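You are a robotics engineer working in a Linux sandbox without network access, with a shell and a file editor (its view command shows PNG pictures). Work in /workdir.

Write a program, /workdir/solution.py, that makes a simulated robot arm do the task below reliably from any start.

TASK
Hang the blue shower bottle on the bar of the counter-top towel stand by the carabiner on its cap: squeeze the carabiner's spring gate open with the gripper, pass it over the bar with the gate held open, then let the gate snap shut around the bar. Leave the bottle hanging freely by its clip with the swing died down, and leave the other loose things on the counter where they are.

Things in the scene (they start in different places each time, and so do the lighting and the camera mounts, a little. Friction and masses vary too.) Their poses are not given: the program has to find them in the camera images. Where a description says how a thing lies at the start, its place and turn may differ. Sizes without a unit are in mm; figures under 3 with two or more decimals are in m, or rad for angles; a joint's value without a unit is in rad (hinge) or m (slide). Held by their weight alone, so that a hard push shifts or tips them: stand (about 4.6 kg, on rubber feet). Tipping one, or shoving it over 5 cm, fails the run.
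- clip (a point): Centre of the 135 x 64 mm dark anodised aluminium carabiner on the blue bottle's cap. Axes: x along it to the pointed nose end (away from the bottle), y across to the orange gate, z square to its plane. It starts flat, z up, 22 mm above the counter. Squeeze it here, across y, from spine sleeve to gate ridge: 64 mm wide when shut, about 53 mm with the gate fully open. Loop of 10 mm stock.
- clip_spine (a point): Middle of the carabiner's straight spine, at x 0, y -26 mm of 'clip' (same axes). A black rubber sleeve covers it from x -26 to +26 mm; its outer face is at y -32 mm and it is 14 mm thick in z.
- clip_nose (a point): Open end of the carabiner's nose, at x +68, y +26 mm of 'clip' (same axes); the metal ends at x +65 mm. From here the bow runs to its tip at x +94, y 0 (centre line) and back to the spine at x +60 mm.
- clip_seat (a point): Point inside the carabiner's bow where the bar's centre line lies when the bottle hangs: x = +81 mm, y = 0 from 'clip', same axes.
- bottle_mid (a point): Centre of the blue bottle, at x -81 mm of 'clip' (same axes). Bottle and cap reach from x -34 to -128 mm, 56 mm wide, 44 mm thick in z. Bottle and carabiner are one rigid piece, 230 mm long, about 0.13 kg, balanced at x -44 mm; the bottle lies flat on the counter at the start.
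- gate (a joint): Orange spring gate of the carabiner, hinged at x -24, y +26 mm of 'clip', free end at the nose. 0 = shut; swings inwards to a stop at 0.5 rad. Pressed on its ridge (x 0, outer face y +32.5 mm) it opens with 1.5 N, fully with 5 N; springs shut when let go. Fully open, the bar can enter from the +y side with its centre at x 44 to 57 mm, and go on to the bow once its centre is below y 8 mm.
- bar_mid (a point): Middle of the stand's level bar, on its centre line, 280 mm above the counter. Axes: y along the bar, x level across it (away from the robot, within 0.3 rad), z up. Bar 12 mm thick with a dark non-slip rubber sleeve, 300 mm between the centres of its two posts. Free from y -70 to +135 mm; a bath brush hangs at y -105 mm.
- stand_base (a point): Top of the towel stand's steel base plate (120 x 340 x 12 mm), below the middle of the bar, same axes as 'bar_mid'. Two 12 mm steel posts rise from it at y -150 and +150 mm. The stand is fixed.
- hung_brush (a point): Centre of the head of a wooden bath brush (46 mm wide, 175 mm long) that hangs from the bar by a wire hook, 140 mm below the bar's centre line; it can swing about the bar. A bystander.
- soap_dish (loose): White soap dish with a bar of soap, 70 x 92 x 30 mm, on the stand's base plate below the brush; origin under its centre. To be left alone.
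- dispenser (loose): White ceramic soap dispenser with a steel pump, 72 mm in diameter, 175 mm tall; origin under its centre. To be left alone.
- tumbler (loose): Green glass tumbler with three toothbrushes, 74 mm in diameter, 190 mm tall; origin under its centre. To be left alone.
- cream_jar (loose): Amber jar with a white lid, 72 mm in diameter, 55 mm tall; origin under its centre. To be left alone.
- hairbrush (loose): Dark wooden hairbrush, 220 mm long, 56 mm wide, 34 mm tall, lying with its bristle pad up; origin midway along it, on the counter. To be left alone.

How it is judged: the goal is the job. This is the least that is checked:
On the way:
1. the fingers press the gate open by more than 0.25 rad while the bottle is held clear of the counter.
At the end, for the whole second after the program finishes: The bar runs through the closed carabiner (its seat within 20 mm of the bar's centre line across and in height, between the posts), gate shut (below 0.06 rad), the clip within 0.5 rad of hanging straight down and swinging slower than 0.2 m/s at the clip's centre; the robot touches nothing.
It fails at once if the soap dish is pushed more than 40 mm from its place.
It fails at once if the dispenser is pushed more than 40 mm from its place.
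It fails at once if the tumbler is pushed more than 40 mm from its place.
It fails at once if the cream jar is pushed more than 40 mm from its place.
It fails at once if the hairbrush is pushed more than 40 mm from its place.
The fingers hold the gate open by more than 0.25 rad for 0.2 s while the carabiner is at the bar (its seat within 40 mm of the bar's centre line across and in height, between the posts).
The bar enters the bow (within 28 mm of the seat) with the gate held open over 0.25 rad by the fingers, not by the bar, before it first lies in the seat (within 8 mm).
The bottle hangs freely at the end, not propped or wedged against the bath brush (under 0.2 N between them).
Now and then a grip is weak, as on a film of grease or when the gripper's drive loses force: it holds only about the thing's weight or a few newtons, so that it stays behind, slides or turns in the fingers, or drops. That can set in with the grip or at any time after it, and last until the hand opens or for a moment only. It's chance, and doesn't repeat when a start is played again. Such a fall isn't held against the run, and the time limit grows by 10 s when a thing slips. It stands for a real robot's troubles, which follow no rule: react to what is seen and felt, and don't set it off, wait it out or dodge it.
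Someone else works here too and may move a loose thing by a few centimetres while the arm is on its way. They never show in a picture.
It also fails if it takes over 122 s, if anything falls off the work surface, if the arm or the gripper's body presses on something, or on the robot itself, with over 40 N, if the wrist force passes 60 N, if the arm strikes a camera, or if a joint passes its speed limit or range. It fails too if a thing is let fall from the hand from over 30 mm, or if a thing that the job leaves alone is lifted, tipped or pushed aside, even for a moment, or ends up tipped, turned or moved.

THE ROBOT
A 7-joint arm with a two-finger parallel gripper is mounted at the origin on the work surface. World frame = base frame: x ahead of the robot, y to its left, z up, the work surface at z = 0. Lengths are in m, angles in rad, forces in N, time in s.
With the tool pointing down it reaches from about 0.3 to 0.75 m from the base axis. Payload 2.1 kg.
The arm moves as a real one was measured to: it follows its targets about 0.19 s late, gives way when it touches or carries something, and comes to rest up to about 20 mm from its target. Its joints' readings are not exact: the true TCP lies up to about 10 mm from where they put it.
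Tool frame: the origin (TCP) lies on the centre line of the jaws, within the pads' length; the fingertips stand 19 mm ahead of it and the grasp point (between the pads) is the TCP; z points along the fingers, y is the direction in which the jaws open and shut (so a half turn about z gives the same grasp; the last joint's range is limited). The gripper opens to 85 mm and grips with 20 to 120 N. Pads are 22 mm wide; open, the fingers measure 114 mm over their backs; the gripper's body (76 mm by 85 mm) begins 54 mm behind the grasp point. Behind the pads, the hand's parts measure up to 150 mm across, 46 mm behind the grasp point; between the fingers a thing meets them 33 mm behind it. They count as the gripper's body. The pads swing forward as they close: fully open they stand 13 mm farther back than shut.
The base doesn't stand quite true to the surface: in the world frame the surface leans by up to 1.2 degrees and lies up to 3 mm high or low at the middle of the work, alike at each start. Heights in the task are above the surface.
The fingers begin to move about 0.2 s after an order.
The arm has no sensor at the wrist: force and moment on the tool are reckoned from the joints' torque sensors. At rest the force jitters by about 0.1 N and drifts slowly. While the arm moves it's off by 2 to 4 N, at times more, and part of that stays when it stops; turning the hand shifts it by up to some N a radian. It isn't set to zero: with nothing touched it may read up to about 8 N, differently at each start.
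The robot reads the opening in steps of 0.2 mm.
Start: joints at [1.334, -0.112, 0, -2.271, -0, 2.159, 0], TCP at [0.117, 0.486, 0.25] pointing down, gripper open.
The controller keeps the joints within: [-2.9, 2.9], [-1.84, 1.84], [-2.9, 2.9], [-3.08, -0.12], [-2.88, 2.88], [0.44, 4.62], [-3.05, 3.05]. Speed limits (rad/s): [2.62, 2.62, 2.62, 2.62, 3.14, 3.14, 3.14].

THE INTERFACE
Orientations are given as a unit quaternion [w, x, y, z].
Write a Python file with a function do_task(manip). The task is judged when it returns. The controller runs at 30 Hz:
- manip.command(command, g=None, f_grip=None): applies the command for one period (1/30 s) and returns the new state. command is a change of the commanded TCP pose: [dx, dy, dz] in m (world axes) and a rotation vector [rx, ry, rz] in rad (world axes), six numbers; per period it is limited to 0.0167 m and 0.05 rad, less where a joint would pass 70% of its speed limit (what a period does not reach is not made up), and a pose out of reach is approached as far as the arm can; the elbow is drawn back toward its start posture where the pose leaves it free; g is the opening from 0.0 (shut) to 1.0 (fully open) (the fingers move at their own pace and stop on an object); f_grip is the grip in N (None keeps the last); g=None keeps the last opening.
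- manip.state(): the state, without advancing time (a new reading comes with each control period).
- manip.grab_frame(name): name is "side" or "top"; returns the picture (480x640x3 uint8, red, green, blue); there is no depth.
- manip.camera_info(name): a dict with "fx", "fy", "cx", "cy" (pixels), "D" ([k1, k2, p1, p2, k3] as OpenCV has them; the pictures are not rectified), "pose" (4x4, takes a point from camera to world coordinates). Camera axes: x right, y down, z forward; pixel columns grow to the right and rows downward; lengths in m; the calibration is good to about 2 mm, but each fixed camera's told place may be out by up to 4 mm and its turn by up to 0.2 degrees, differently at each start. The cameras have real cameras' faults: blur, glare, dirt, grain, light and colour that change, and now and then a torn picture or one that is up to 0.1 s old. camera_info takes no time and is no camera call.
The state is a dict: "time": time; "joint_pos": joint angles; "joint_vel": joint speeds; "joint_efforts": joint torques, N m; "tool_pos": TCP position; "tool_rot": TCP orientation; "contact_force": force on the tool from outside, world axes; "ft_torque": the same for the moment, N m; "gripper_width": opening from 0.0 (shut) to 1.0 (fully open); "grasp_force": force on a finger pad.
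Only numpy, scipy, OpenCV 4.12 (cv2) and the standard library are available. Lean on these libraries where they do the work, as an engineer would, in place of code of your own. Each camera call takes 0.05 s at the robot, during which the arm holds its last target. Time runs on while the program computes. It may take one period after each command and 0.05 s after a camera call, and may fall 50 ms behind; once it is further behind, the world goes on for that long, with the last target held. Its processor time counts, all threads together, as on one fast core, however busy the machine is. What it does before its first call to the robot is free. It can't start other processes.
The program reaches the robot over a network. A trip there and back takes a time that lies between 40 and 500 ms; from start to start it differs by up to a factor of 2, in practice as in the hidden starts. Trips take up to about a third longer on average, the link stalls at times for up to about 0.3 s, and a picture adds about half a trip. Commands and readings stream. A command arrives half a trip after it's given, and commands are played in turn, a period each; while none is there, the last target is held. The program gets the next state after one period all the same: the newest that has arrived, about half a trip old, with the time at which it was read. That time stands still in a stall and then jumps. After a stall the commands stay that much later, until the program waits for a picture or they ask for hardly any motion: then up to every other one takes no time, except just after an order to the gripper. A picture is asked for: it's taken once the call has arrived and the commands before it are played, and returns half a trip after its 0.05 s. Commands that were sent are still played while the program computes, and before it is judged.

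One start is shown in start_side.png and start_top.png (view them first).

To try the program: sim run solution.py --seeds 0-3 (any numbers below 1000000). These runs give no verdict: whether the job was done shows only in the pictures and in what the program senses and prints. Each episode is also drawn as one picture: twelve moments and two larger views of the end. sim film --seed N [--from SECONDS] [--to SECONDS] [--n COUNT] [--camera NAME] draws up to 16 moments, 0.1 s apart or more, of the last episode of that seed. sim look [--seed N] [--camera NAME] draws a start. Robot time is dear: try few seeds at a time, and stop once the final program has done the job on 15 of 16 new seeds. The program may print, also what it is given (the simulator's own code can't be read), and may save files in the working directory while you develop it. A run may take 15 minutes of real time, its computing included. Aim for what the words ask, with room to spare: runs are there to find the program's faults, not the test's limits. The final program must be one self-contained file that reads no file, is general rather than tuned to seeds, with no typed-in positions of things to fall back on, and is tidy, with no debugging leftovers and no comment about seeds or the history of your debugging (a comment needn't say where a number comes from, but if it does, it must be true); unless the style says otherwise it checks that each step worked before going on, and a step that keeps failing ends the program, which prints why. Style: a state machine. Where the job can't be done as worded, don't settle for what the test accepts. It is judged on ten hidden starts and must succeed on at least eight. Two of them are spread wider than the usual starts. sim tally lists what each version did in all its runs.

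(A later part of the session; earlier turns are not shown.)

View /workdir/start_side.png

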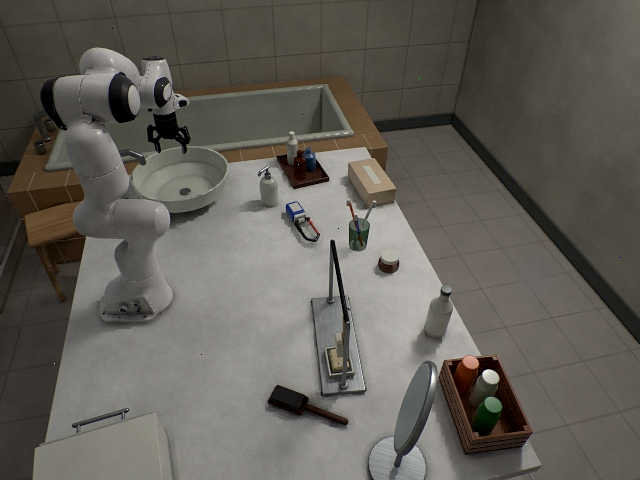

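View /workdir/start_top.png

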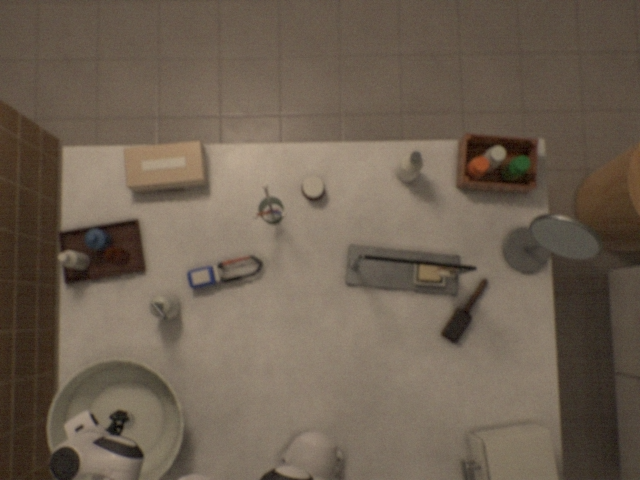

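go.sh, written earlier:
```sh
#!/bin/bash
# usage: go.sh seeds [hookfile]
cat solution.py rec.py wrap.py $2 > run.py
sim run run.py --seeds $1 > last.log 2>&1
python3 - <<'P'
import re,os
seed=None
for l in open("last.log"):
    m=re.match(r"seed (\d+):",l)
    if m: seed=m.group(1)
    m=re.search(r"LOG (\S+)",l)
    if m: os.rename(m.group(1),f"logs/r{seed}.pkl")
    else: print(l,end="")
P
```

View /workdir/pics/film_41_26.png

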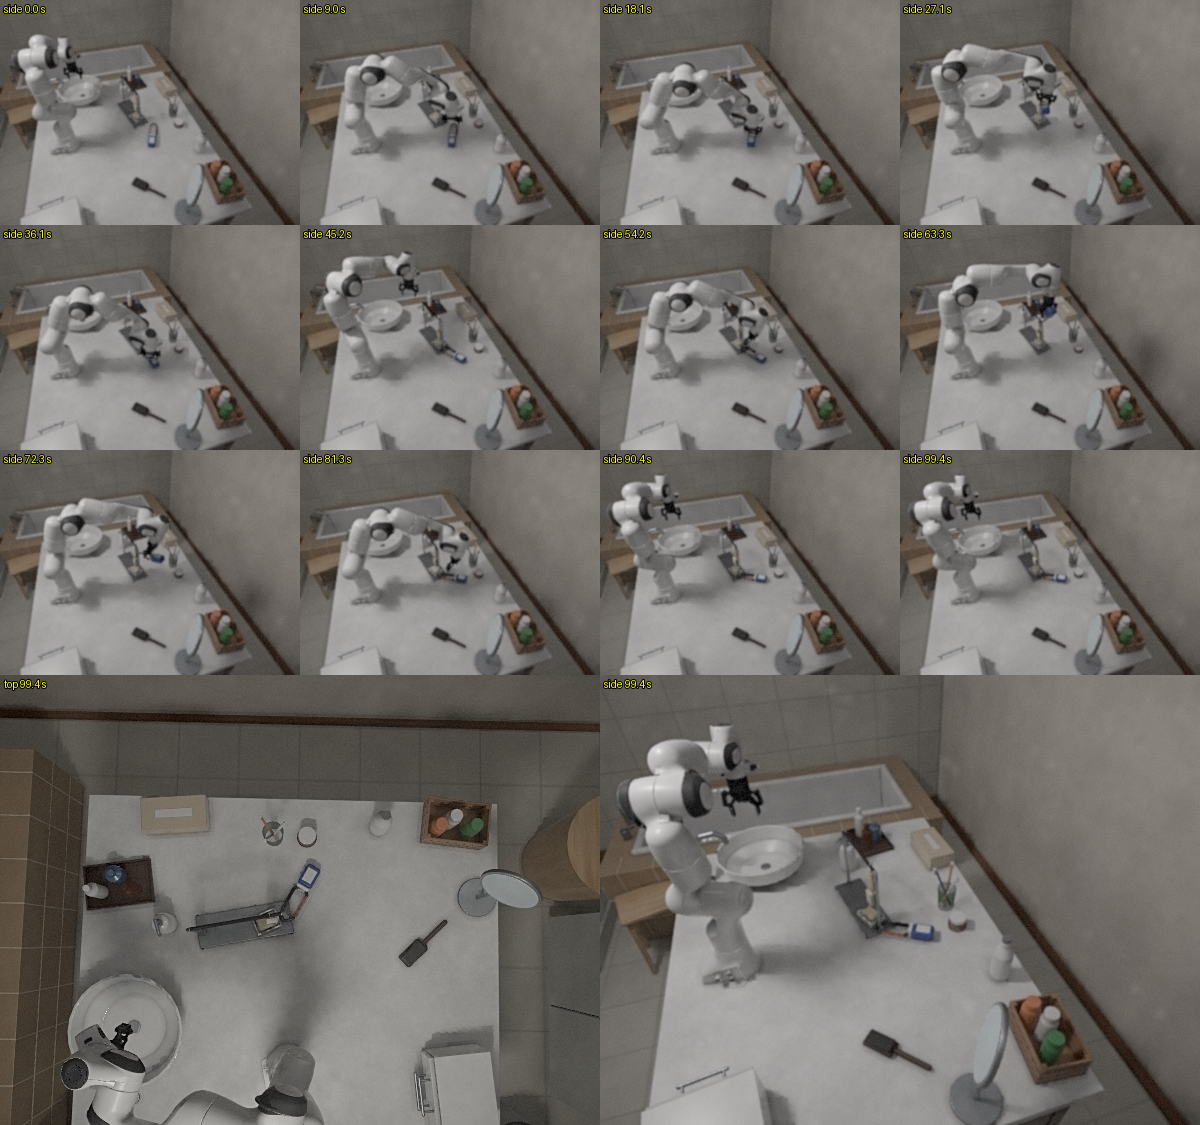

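```bash
cd /workdir && sed -n 820,872p solution.py; echo .......; sed -n 1195,1290p solution.py
```

```bash
cd /workdir && cat go.sh rec.py wrap.py show.py mkhook.py; grep -n "" last.log | sed -n 1,5p; awk '/seed 26/,/seed 27/' last.log | head -90
```

```text

    def link_parts(self):
        frames = link_frames(self.state["joint_pos"])[0]
        return [("arm", apply(frames[link], points) + self.shift, radius) for link, points, radius in ARM_SOLIDS]

    def add_shift(self, change):
        """Corrects the belief of where the hand is, without moving it."""
        self.goal = pose(pos=change) @ self.goal
        self.shift = self.shift + change

    def zero_force(self):
        self.rest_force = np.mean(self.forces, 0)

    def picture(self, camera):
        before = self.manip.state()["time"]
        frame = self.manip.grab_frame(camera.name)
        self.state = self.manip.state()
        self.trips.append(max(self.state["time"] - before - .05, 0) / 1.5)
        self.history.extend([self.sent] * RATE)
        return View(camera, frame)

    def step(self, goal, trim=False, opening=None, grip_force=None):
        """One period towards the goal."""
        self.goal = goal
        change = pose_error(nudged(pose(pos=-self.shift) @ goal, self.bias), self.sent)
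        change /= max(1, norm(change[:3]) / .016, norm(change[3:]) / .048)
        self.sent = nudged(self.sent, change)
        self.history.append(self.sent)
        drift = 4 * norm(change[3:])  # turning the hand shifts the force reading
        self.rest_force = self.rest_force + self.push.clip(-drift, drift)
        before, self.state = self.state["time"], self.manip.command(change, opening, grip_force)
        if self.state["time"] > before:
            self.forces.append(self.state["contact_force"])
            if trim:
                self.trim_bias()

    def trim_bias(self):
        """Lets the bias follow the arm's error, but gives way to a contact instead of fighting it.

        The link's delay varies, so the reading is compared with the nearest of the recent targets.
        """
        played = np.array(self.history)[-self.lag - 9:-self.lag + 1]
        errors = pose_error(played, self.reading) - self.bias
        error, push = errors[norm(errors * [1, 1, 1, .1, .1, .1], axis=1).argmin()], self.push
        if norm(push) > self.CONTACT:
            error[:3] += push * (max(0, -error[:3] @ push) / norm(push) ** 2 + .0002)
        self.bias += .1 * error

    def hold(self, seconds, **options):
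        for _ in range(int(seconds * RATE)):
            self.step(self.goal, **options)

    def glide(self, poses, speed, spin=.5, trim=True, check=lambda: None):
.......
        deadline = min(arm.state["time"] + 25, LAST_LOOK_TIME)
        for pause in itertools.cycle((.1, .25, .4)):
            clip, score = fit_hanging(arm.picture(self.cameras[0]), self.stand, face, self.stand_parts())
            if score < .15:
                raise Trouble("the bottle is not seen hanging from the bar")
            feet.append(self.cameras[0].project(apply(clip, [(-.1, 0, 0)])[0]))
            if len(feet) >= 4 and np.ptp(feet[-4:], axis=0).max() < 1:
                print("The bottle hangs still on the bar.")
                return None
            if arm.state["time"] > deadline:
                print("The bottle hangs on the bar, but was not seen to come to rest.")
                return None
            arm.hold(pause)

    # States: recovering

    def rise(self):
        """Opens the fingers and lifts them off the bottle, which lies on the counter."""
        self.arm.move_fingers(1.0)
        self.arm.glide([raised(self.arm.goal, HOVER + self.clip[2, 3] - self.arm.goal[2, 3])], .1, trim=False)
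        self.arm.catch_up()
        return self.sight

    def back_out(self):
        """Takes the clip off the bar the way it came."""
        if self.hand_empty():
            return self.release
        way = [self.tool_at(bar) for bar in (BOW, THROAT, MOUTH, ENTRY, STAGE)]
        here = self.arm.goal[:3, 3]
        detours = [norm(a[:3, 3] - here) + norm(b[:3, 3] - here) - norm(a[:3, 3] - b[:3, 3])
                   for a, b in zip(way, way[1:])]
        self.arm.glide(way[np.argmin(detours) + 1:], .03, check=lambda: self.check_force(16))
        self.arm.catch_up()
        return self.check_hold

    def check_hold(self):
        if self.hand_empty():
            print("The bottle has slipped out of the fingers.")
            self.arm.move_fingers(1.0)
            return self.search
        return self.carry if self.gate_held_open() else self.put_down

    def put_down(self):
        """Lays the bottle back where it was taken from, however it now sits in the fingers."""
        arm, place = self.arm, self.grasp_pose()

        def check():
            self.check_force(22)
            return self.hand_empty()

        near = norm(pose_error(place, arm.goal)[:2]) < .03
        drooping = self.grip @ motion([0, 0, 0, 0, 1.2 if self.face_down else -1.2, 0])
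        self.travel(raised(place, arm.goal[2, 3] - place[2, 3] if near else .23), [self.grip, drooping], check)
        grip = None if self.hand_empty() else self.see_grip(droop_only=True)
        if self.hand_empty():
            return self.check_hold
        path = plan_laying_down(place, self.clip, self.grip if grip is None else grip)
        arm.zero_force()
        arm.glide([raised(path[0], .02)], .1, trim=False, check=lambda: arm.push[2] > 6)
        arm.step(arm.goal, grip_force=LIGHT_GRIP)
        arm.glide(path, .06, trim=False, check=lambda: norm(arm.push) > 18)
        arm.catch_up()
        return self.rise

    def tip_over(self):
        """Pushes the bottle over when it has come to rest on its narrow side."""
        arm = self.arm
        room, path = plan_tipping(self.clip, self.stand, self.obstacles)
        if room < 0:
            raise Trouble("there is no room to tip the bottle off its side")
        arm.step(arm.goal, opening=0.0, grip_force=LIGHT_GRIP)
        self.travel(path[0])
        arm.zero_force()
        arm.glide(path[1:3], .05, check=self.check_force)
        arm.glide(path[3:], .1, check=self.check_force)
        return self.park

    def park(self):
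        """Takes the empty hand out of the cameras' way."""
        self.travel(raised(link_frames(HOME)[0, TOOL], .08))
        self.arm.step(self.arm.goal, opening=1.0)
        return self.search

    def search(self):
        """Looks for the bottle on the whole counter."""
        views, hidden = self.look(), self.all_that_hides()
        clip = spot_bottle(views, hidden, np.arange(4) * np.pi / 2)
        clip, seen = fit_lying(views, clip, hidden, flat=False)
        if seen < .5:
            raise Trouble("the bottle is not seen lying on the counter")
        self.clip = clip
        return self.approach if abs(clip[2, 2]) > .7 else self.tip_over


def do_task(manip):
    Job(manip).run()
```

```text
#!/bin/bash
# usage: go.sh seeds [hookfile]
cat solution.py rec.py wrap.py $2 > run.py
sim run run.py --seeds $1 > last.log 2>&1
python3 - <<'P'
import re,os
seed=None
for l in open("last.log"):
    m=re.match(r"seed (\d+):",l)
    if m: seed=m.group(1)
    m=re.search(r"LOG (\S+)",l)
    if m: os.rename(m.group(1),f"logs/r{seed}.pkl")
    elif "fit_hanging" not in l and "printed" not in l: print(re.sub(r"err \[([^\]]*)\]",lambda m:"err %.0f"%sum(float(x)**2 for x in m.group(1).split()[:3])**.5,l),end="")
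P
import pickle, time, numpy as np
class Rec:
    def __init__(s,m): s.m=m; s.log=[]; s.frames=[]; s.notes=[]; s.info={c:m.camera_info(c) for c in("side","top")}
    def command(s,c,g=None,f_grip=None):
        r=s.m.command(c,g=g,f_grip=f_grip); s.log.append((np.array(c),g,r)); return r
    def state(s): return s.m.state()
    def camera_info(s,n): return s.m.camera_info(n)
    def grab_frame(s,n):
        f=s.m.grab_frame(n); s.frames.append((n,f,s.m.state(),len(s.log))); return f
    def save(s,name=None):
        name=name or f"logs/{time.time_ns()}.pkl"
        pickle.dump(dict(log=s.log,frames=s.frames,info=s.info,notes=s.notes),open(name,"wb")); print("LOG",name)

# ---- development wrapper
np.set_printoptions(precision=1,suppress=True,linewidth=200,legacy="1.25")
def _snap(j):
    return dict(stand=j.stand,clip=j.clip,grip=j.grip,shift=j.arm.shift.copy(),goal=j.arm.goal,hanging=None if j.hanging is None else dict(vars(j.hanging)),spheres=None if j.obstacles is None else j.obstacles.spheres,cams=[c.pose.copy() for c in j.cameras],tilt=j.tilt,turned=j.turned)
def do_task(m0):
    import functools
    m=Rec(m0); j=Job(m); goals=[]
    st=Arm.step
    def step(self,goal,*a,**k):
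        st(self,goal,*a,**k); goals.append((goal,self.bias.copy(),self.shift.copy(),self.sent,self.rest_force))
    Arm.step=step
    def wrap(name):
        f=getattr(Job,name)
        @functools.wraps(f)
        def g(self,*a):
            k=len(m.log); nf=len(m.frames)
            try: return f(self,*a)
            finally:
                a_=self.arm; x=f"{a_.state['time']:5.1f} {name:9s} w {a_.width*1e3:.1f} err {pose_error(a_.goal,a_.tool)*1e3} shift {a_.shift*1e3}"
                if len(m.log)>k: x+=f" F {max(norm(s['contact_force']-g_[4]) for (c,g,s),g_ in zip(m.log[k:],goals[k:])):.1f}"
                if name=="sight": x+=f" tilt {self.tilt} lag {a_.lag}"
                if name in("carry","aim"): x+=f" {tuple(vars(self.hanging).values())}"
                if name in("aim","confirm"): x+=f" grip {pose_error(inv(nominal_grip(self.tilt,self.turned,self.hanging.face_down))@self.grip,np.eye(4))*1e3}"
                if name in("thread","confirm","lower"): x+=f" bar {self.bar_in_clip(self.grip)}"
                print(x); m.notes.append((name,k,len(m.log),nf,len(m.frames),_snap(self)))
        setattr(Job,name,g)
    for n in "survey approach sight straddle feel_counter tip_over grasp line_up check_hold carry aim thread confirm lower release watch search back_out put_down rise inspect park topple regain".split():
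        if hasattr(Job,n): wrap(n)
    def spy(name,fmt):
        f=globals()[name]
        def g(*a,**k):
            r=f(*a,**k); print("       ",name,fmt(r)); return r
        globals()[name]=g
    spy("fit_held",lambda r:f"score {(r[2]*100).round()}"); spy("fit_lying",lambda r:f"seen {r[1]:.2f} at {r[0][:3,3]*1e3} up {r[0][2,2]:.2f}")
    spy("fit_hanging",lambda r:f"score {r[1]:.2f} foot {apply(inv(j.stand)@r[0],[(-.1,0,0)])[0]*1e3}"); spy("plan_grasp",lambda r:f"room {r[0]:.2f} {r[1:]} stand {j.stand[:2,3]*1e3} {j.stand[1,0]:.2f}")
    if "HOOK" in globals(): HOOK(j,m)
    try: j.run()
    finally: m.notes.append(("goals",goals)); m.save()
from dev import *
import sys
from plot import plot
def load(seed):
    L=pickle.load(open(f"logs/r{seed}.pkl","rb")); return L
def setup(L):
    cams=[Camera(c,L["info"][c]) for c in("side","top")]; s=[n for n in L["notes"] if n[0]=="survey"][-1]
    for c,Q in zip(cams,s[5]["cams"]):
        c.pose=Q; view=View(c,[f[1] for f in L["frames"][s[3]:s[4]] if f[0]==c.name][0])
        c.backdrop=np.where(c.mask(placed(s[5]["clip"],bottle_parts()),grow=4)[...,None],cv2.blur(view.image,(61,61)),view.image)
    return cams
def views_of(L,cams,n):
    fr=L["frames"][n[3]:n[4]]
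    return [View(c,[f[1] for f in fr if f[0]==c.name][0]) for c in cams if any(f[0]==c.name for f in fr)],fr[min(1,len(fr)-1)][2]
def hides(s,st):
    F=link_frames(st["joint_pos"])[0]; T=pose(pos=s["shift"])@tp(st)
    return placed(s["stand"],STAND[2:]+BRUSH),[("arm",apply(F[l],p)+s["shift"],r) for l,p,r in ARM_SOLIDS],placed(T,hand_parts(st["gripper_width"]*.085)),T
if __name__=="__main__":
  out=[]
  for seed in sys.argv[1].split(","):
    L=load(seed); cams=[Camera(c,L["info"][c]) for c in("side","top")]
    for n in L["notes"][:-1]:
        name,k0,k1,f0,f1,s=n
        if name=="survey" or f1==f0 or (len(sys.argv)>2 and name not in sys.argv[2].split(",")): continue
        for c,P in zip(cams,s["cams"]): c.pose=P
        for f in range(f0,min(f1,f0+(2 if name=="watch" else 4))):
            cn,fr,st,_=L["frames"][f]; c=cams[cn=="top"]; T=pose(pos=s["shift"])@tp(st); w=st["gripper_width"]*.085
            if name in("sight","search"): parts=placed(T,hand_parts(w))+placed(s["clip"],bottle_parts()); ctr=s["clip"][:3,3]+[0,0,.07]
            elif name=="watch" or s["grip"] is None: parts=[]; ctr=apply(s["stand"],[[0,0,.2]])[0]
            else: parts=placed(T,hand_parts(w)+placed(s["grip"],bottle_parts(.5)))+placed(s["stand"],STAND[3:4]); ctr=(T@s["grip"])[:3,3]
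            im=overlay(c,fr,parts,3,130,ctr); cv2.putText(im,f"{seed} {name}",(3,14),0,.5,(0,0,255)); out.append(im)
  sheet(out,4)
import sys
# each case: state, delay s, opening mm, duration s (0 = until the hand opens); picked by stand position
print(f'''
def HOOK(j,m):
    CASES={sys.argv[1]}
    st=dict(on=None,done=False,t=None,case=None,forced=False); cmd=m.command
    def command(c,g=None,f_grip=None):
        if j.stand is not None and st["case"] is None:
            st["case"]=min(CASES,key=lambda k:norm(np.array(k[0])-j.stand[:2,3]*1e3))[1:]
        if st["case"] and not st["done"]:
            name,delay,w,dur=st["case"]
            import sys as _s
            fr=_s._getframe(); names=set()
            while fr: names.add(fr.f_code.co_name); fr=fr.f_back
            if st["t"] is None and name in names: st["t"]=0
            if st["t"] is not None:
                st["t"]+=1
                if st["t"]==int(delay*30)+1: g=w/85; st["forced"]=True; print("   HOOK loosen",st["case"],m.state()["time"])
                elif st["forced"] and g==1.0: st["done"]=True
                elif st["forced"] and dur and st["t"]>(delay+dur)*30: g=0.; st["done"]=True; print("   HOOK restore")
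        return cmd(c,g,f_grip)
    m.command=command
''')
1:seed 20: ran (53.3 s, 4.15 s of it while the program computed)
2:  peaks (forces smoothed over 0.04 s; joint_speed as a share of its limit): {'wrist_N': 11.05, 'joint_speed': 0.26}; upsets: ['bottle was moved 26 mm at 5.8 s']
3:  printed:
4:            fit_lying seen 0.91 at [558.7 243.8  18.6] up 1.00
5:      1.0 survey    w 85.1 err [ 0.   0.1  2.1  3.9 -1.  -0. ] shift [0. 0. 0.] F 2.2
seed 26: ran (99.36 s, 12.11 s of it while the program computed)
  peaks (forces smoothed over 0.04 s; joint_speed as a share of its limit): {'wrist_N': 22.17, 'joint_speed': 0.54}
  printed:
            fit_lying seen 0.91 at [585.9 -76.2  21.4] up 1.00
      1.0 survey    w 85.1 err [ 0.   0.2  2.1  3.9 -1.  -0. ] shift [0. 0. 0.] F 1.4
            plan_grasp room 0.70 (0.3, False) stand [491.1 200.7] 0.22
      6.8 approach  w 85.1 err [  2.9  -1.    7.3   6.8 -29.5  10.7] shift [0. 0. 0.] F 3.4
            fit_lying seen 0.86 at [587.4 -75.4  21.4] up 1.00
      8.0 sight     w 85.1 err [  0.3  -2.9   9.6 -10.6 -19.   10.7] shift [-5.5  4.4 -0. ] F 1.2 tilt 0.3 lag 15
     12.1 straddle  w 85.1 err [  1.6   0.3 -17.3   0.4   4.5 -12.7] shift [-5.5  4.4 -0. ] F 1.7
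     14.7 feel_counter w 85.1 err [ -0.1  -0.6  10.8  -1.1   1.9 -15.9] shift [-5.   5.9 -1.7] F 8.9
     18.3 grasp     w 50.1 err [-2.7  1.3 -0.8  3.6  8.1  1.4] shift [-5.   5.9 -1.7] F 5.5
     22.2 carry     w 49.8 err [  2.2   3.3  18.5 -13.6 -80.9  19.3] shift [-5.   5.9 -1.7] F 11.6 (1, -0.02, 0.65, 0.45, 0, False)
            fit_held score [61. 49.]
    The bottle sits badly in the fingers; taking it anew.
     23.3 aim       w 49.8 err [  2.3   2.6  17.7 -16.8 -69.6   6.6] shift [-8.   0.7 -4.5] F 11.1 (1, -0.02, 0.65, 0.45, 0, False) grip [ -3.   -0.9   0.2  -9.9 249.5   9.7]
     26.2 put_down  w 49.4 err [  91.5 -116.1  -20.   294.9 -126.3  239.2] shift [-8.   0.7 -4.5] F 25.2
    26.2 s, put_down: the hand met 23 N
            fit_held score [73.]
     34.0 put_down  w 49.2 err [ 33.8 -46.   -0.6 -49.5 -97.6 -41.7] shift [-8.   0.7 -4.5] F 9.3
     37.1 rise      w 85.1 err [  7.3 -17.4  13.  -19.9 -12.1 -15.1] shift [-8.   0.7 -4.5] F 13.1
            fit_lying seen 0.12 at [572.2 -65.7  21.5] up 1.00
     38.5 sight     w 85.1 err [  7.6 -16.6  10.7 -19.8 -11.8 -14.4] shift [-5.   5.9 -1.7] F 10.5 tilt 0.3 lag 15
    38.5 s, sight: the bottle is no longer where it lay
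            fit_lying seen 0.26 at [681.5 704.4  25.4] up 0.04
     40.3 search    w 85.1 err [  7.9 -16.5  10.8 -20.2 -12.7 -14.3] shift [-5.   5.9 -1.7] F 10.3
    40.3 s, search: the bottle is not seen lying on the counter
     46.6 park      w 85.1 err [  8.   -7.6  -0.8  -8.6 -27.9 -11.9] shift [-5.   5.9 -1.7] F 11.0
            fit_lying seen 0.81 at [587.3 -27.6  23.1] up 1.00
     47.7 search    w 85.1 err [  6.3  -4.   -2.7  -9.1 -25.3  -8.6] shift [-5.   5.9 -1.7] F 6.0
            plan_grasp room 0.44 (0.3, False) stand [491.1 200.7] 0.22
     53.7 approach  w 85.1 err [  8.3   0.9   1.2  23.4 -39.1  16.1] shift [-5.   5.9 -1.7] F 3.7
            fit_lying seen 0.84 at [587.9 -28.   23.1] up 1.00
     55.0 sight     w 85.1 err [  5.5  -2.7   2.1  -4.7 -29.2  20.6] shift [-3.6  8.9 -1.7] F 2.8 tilt 0.3 lag 15
     59.0 straddle  w 85.1 err [  2.4   0.2 -17.9  -1.4   3.   -9.1] shift [-3.6  8.9 -1.7] F 2.9
     60.7 grasp     w 49.6 err [ -4.2  -1.7  -4.2  -4.6  12.3 -11.7] shift [-3.6  8.9 -1.7] F 6.7
     65.7 carry     w 48.6 err [ -9.6   5.5   6.2  -2.  -26.    7.3] shift [-3.6  8.9 -1.7] F 21.7 (1, -0.02, 0.65, 0.45, 0, False)
            fit_held score [62. 39.]
    The bottle sits badly in the fingers; taking it anew.
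     66.8 aim       w 48.6 err [-10.1   5.4   6.5  -0.4 -20.4   3.5] shift [-7.8  0.2 -3.4] F 8.0 (1, -0.02, 0.65, 0.45, 0, False) grip [ -5.6  -0.2  -8.3   6.9 548.1 -14.5]
            fit_held score [37.]
     76.2 put_down  w 43.2 err [ 11.5  -1.2  -3.   11.2 -34.5  -0.5] shift [-7.8  0.2 -3.4] F 17.2
     79.4 rise      w 85.1 err [-8.3  0.4  7.1 -3.5 30.1 -9.7] shift [-7.8  0.2 -3.4] F 9.6
            fit_lying seen 0.84 at [580.6 -18.2  23.1] up 1.00
     80.5 sight     w 85.1 err [ -8.    0.3   6.8  -3.7  28.9 -10.1] shift [-5.   5.9 -1.7] F 9.2 tilt 0.3 lag 15
            plan_grasp room -0.36 (-0.2, True) stand [491.1 200.7] 0.22
     80.5 approach  w 85.1 err [ -8.    0.3   6.8  -3.7  28.9 -10.1] shift [-5.   5.9 -1.7]
    80.5 s, approach: there is no room to take the bottle and hang it
     86.0 park      w 85.1 err [ -2.   -0.3   0.5  21.   -8.1 -22.3] shift [-5.   5.9 -1.7] F 2.8
            fit_lying seen 0.87 at [580.1 -17.5  22.1] up 1.00
     87.2 search    w 85.1 err [ -2.7   1.6  -0.6  16.9 -12.  -17.2] shift [-5.   5.9 -1.7] F 1.6
            plan_grasp room -0.58 (-0.2, True) stand [491.1 200.7] 0.22
     87.2 approach  w 85.1 err [ -2.7   1.6  -0.6  16.9 -12.  -17.2] shift [-5.   5.9 -1.7]
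    87.2 s, approach: there is no room to take the bottle and hang it
     90.6 park      w 85.1 err [ -2.7   3.3  -1.9  15.8  -8.3 -16.5] shift [-5.   5.9 -1.7] F 1.4
            fit_lying seen 0.87 at [580.  -17.5  22.3] up 1.00
     91.8 search    w 85.1 err [ -2.6   3.7  -2.2  15.4  -7.9 -16.4] shift [-5.   5.9 -1.7] F 1.4
            plan_grasp room -0.55 (-0.2, True) stand [491.1 200.7] 0.22
     91.8 approach  w 85.1 err [ -2.6   3.7  -2.2  15.4  -7.9 -16.4] shift [-5.   5.9 -1.7]
    91.8 s, approach: there is no room to take the bottle and hang it
     95.1 park      w 85.1 err [ -2.7   4.   -2.3  15.3  -7.3 -16.3] shift [-5.   5.9 -1.7] F 0.6
            fit_lying seen 0.87 at [580.  -17.6  22.3] up 1.00
     96.3 search    w 85.1 err [ -2.6   4.   -2.3  15.4  -7.4 -16.3] shift [-5.   5.9 -1.7] F 0.5
            plan_grasp room -0.55 (-0.2, True) stand [491.1 200.7] 0.22
     96.3 approach  w 85.1 err [ -2.6   4.   -2.3  15.4  -7.4 -16.3] shift [-5.   5.9 -1.7]
    96.3 s, approach: there is no room to take the bottle and hang it
    Giving up: approach keeps failing.
    LOG logs/1799220394056658792.pkl
seed 27: ran (51.79 s, 2.99 s of it while the program computed)
seed 26 drawn, picture: /workdir/pics/film_41_26.png
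seed 27 drawn, picture: /workdir/pics/film_41_27.png
```

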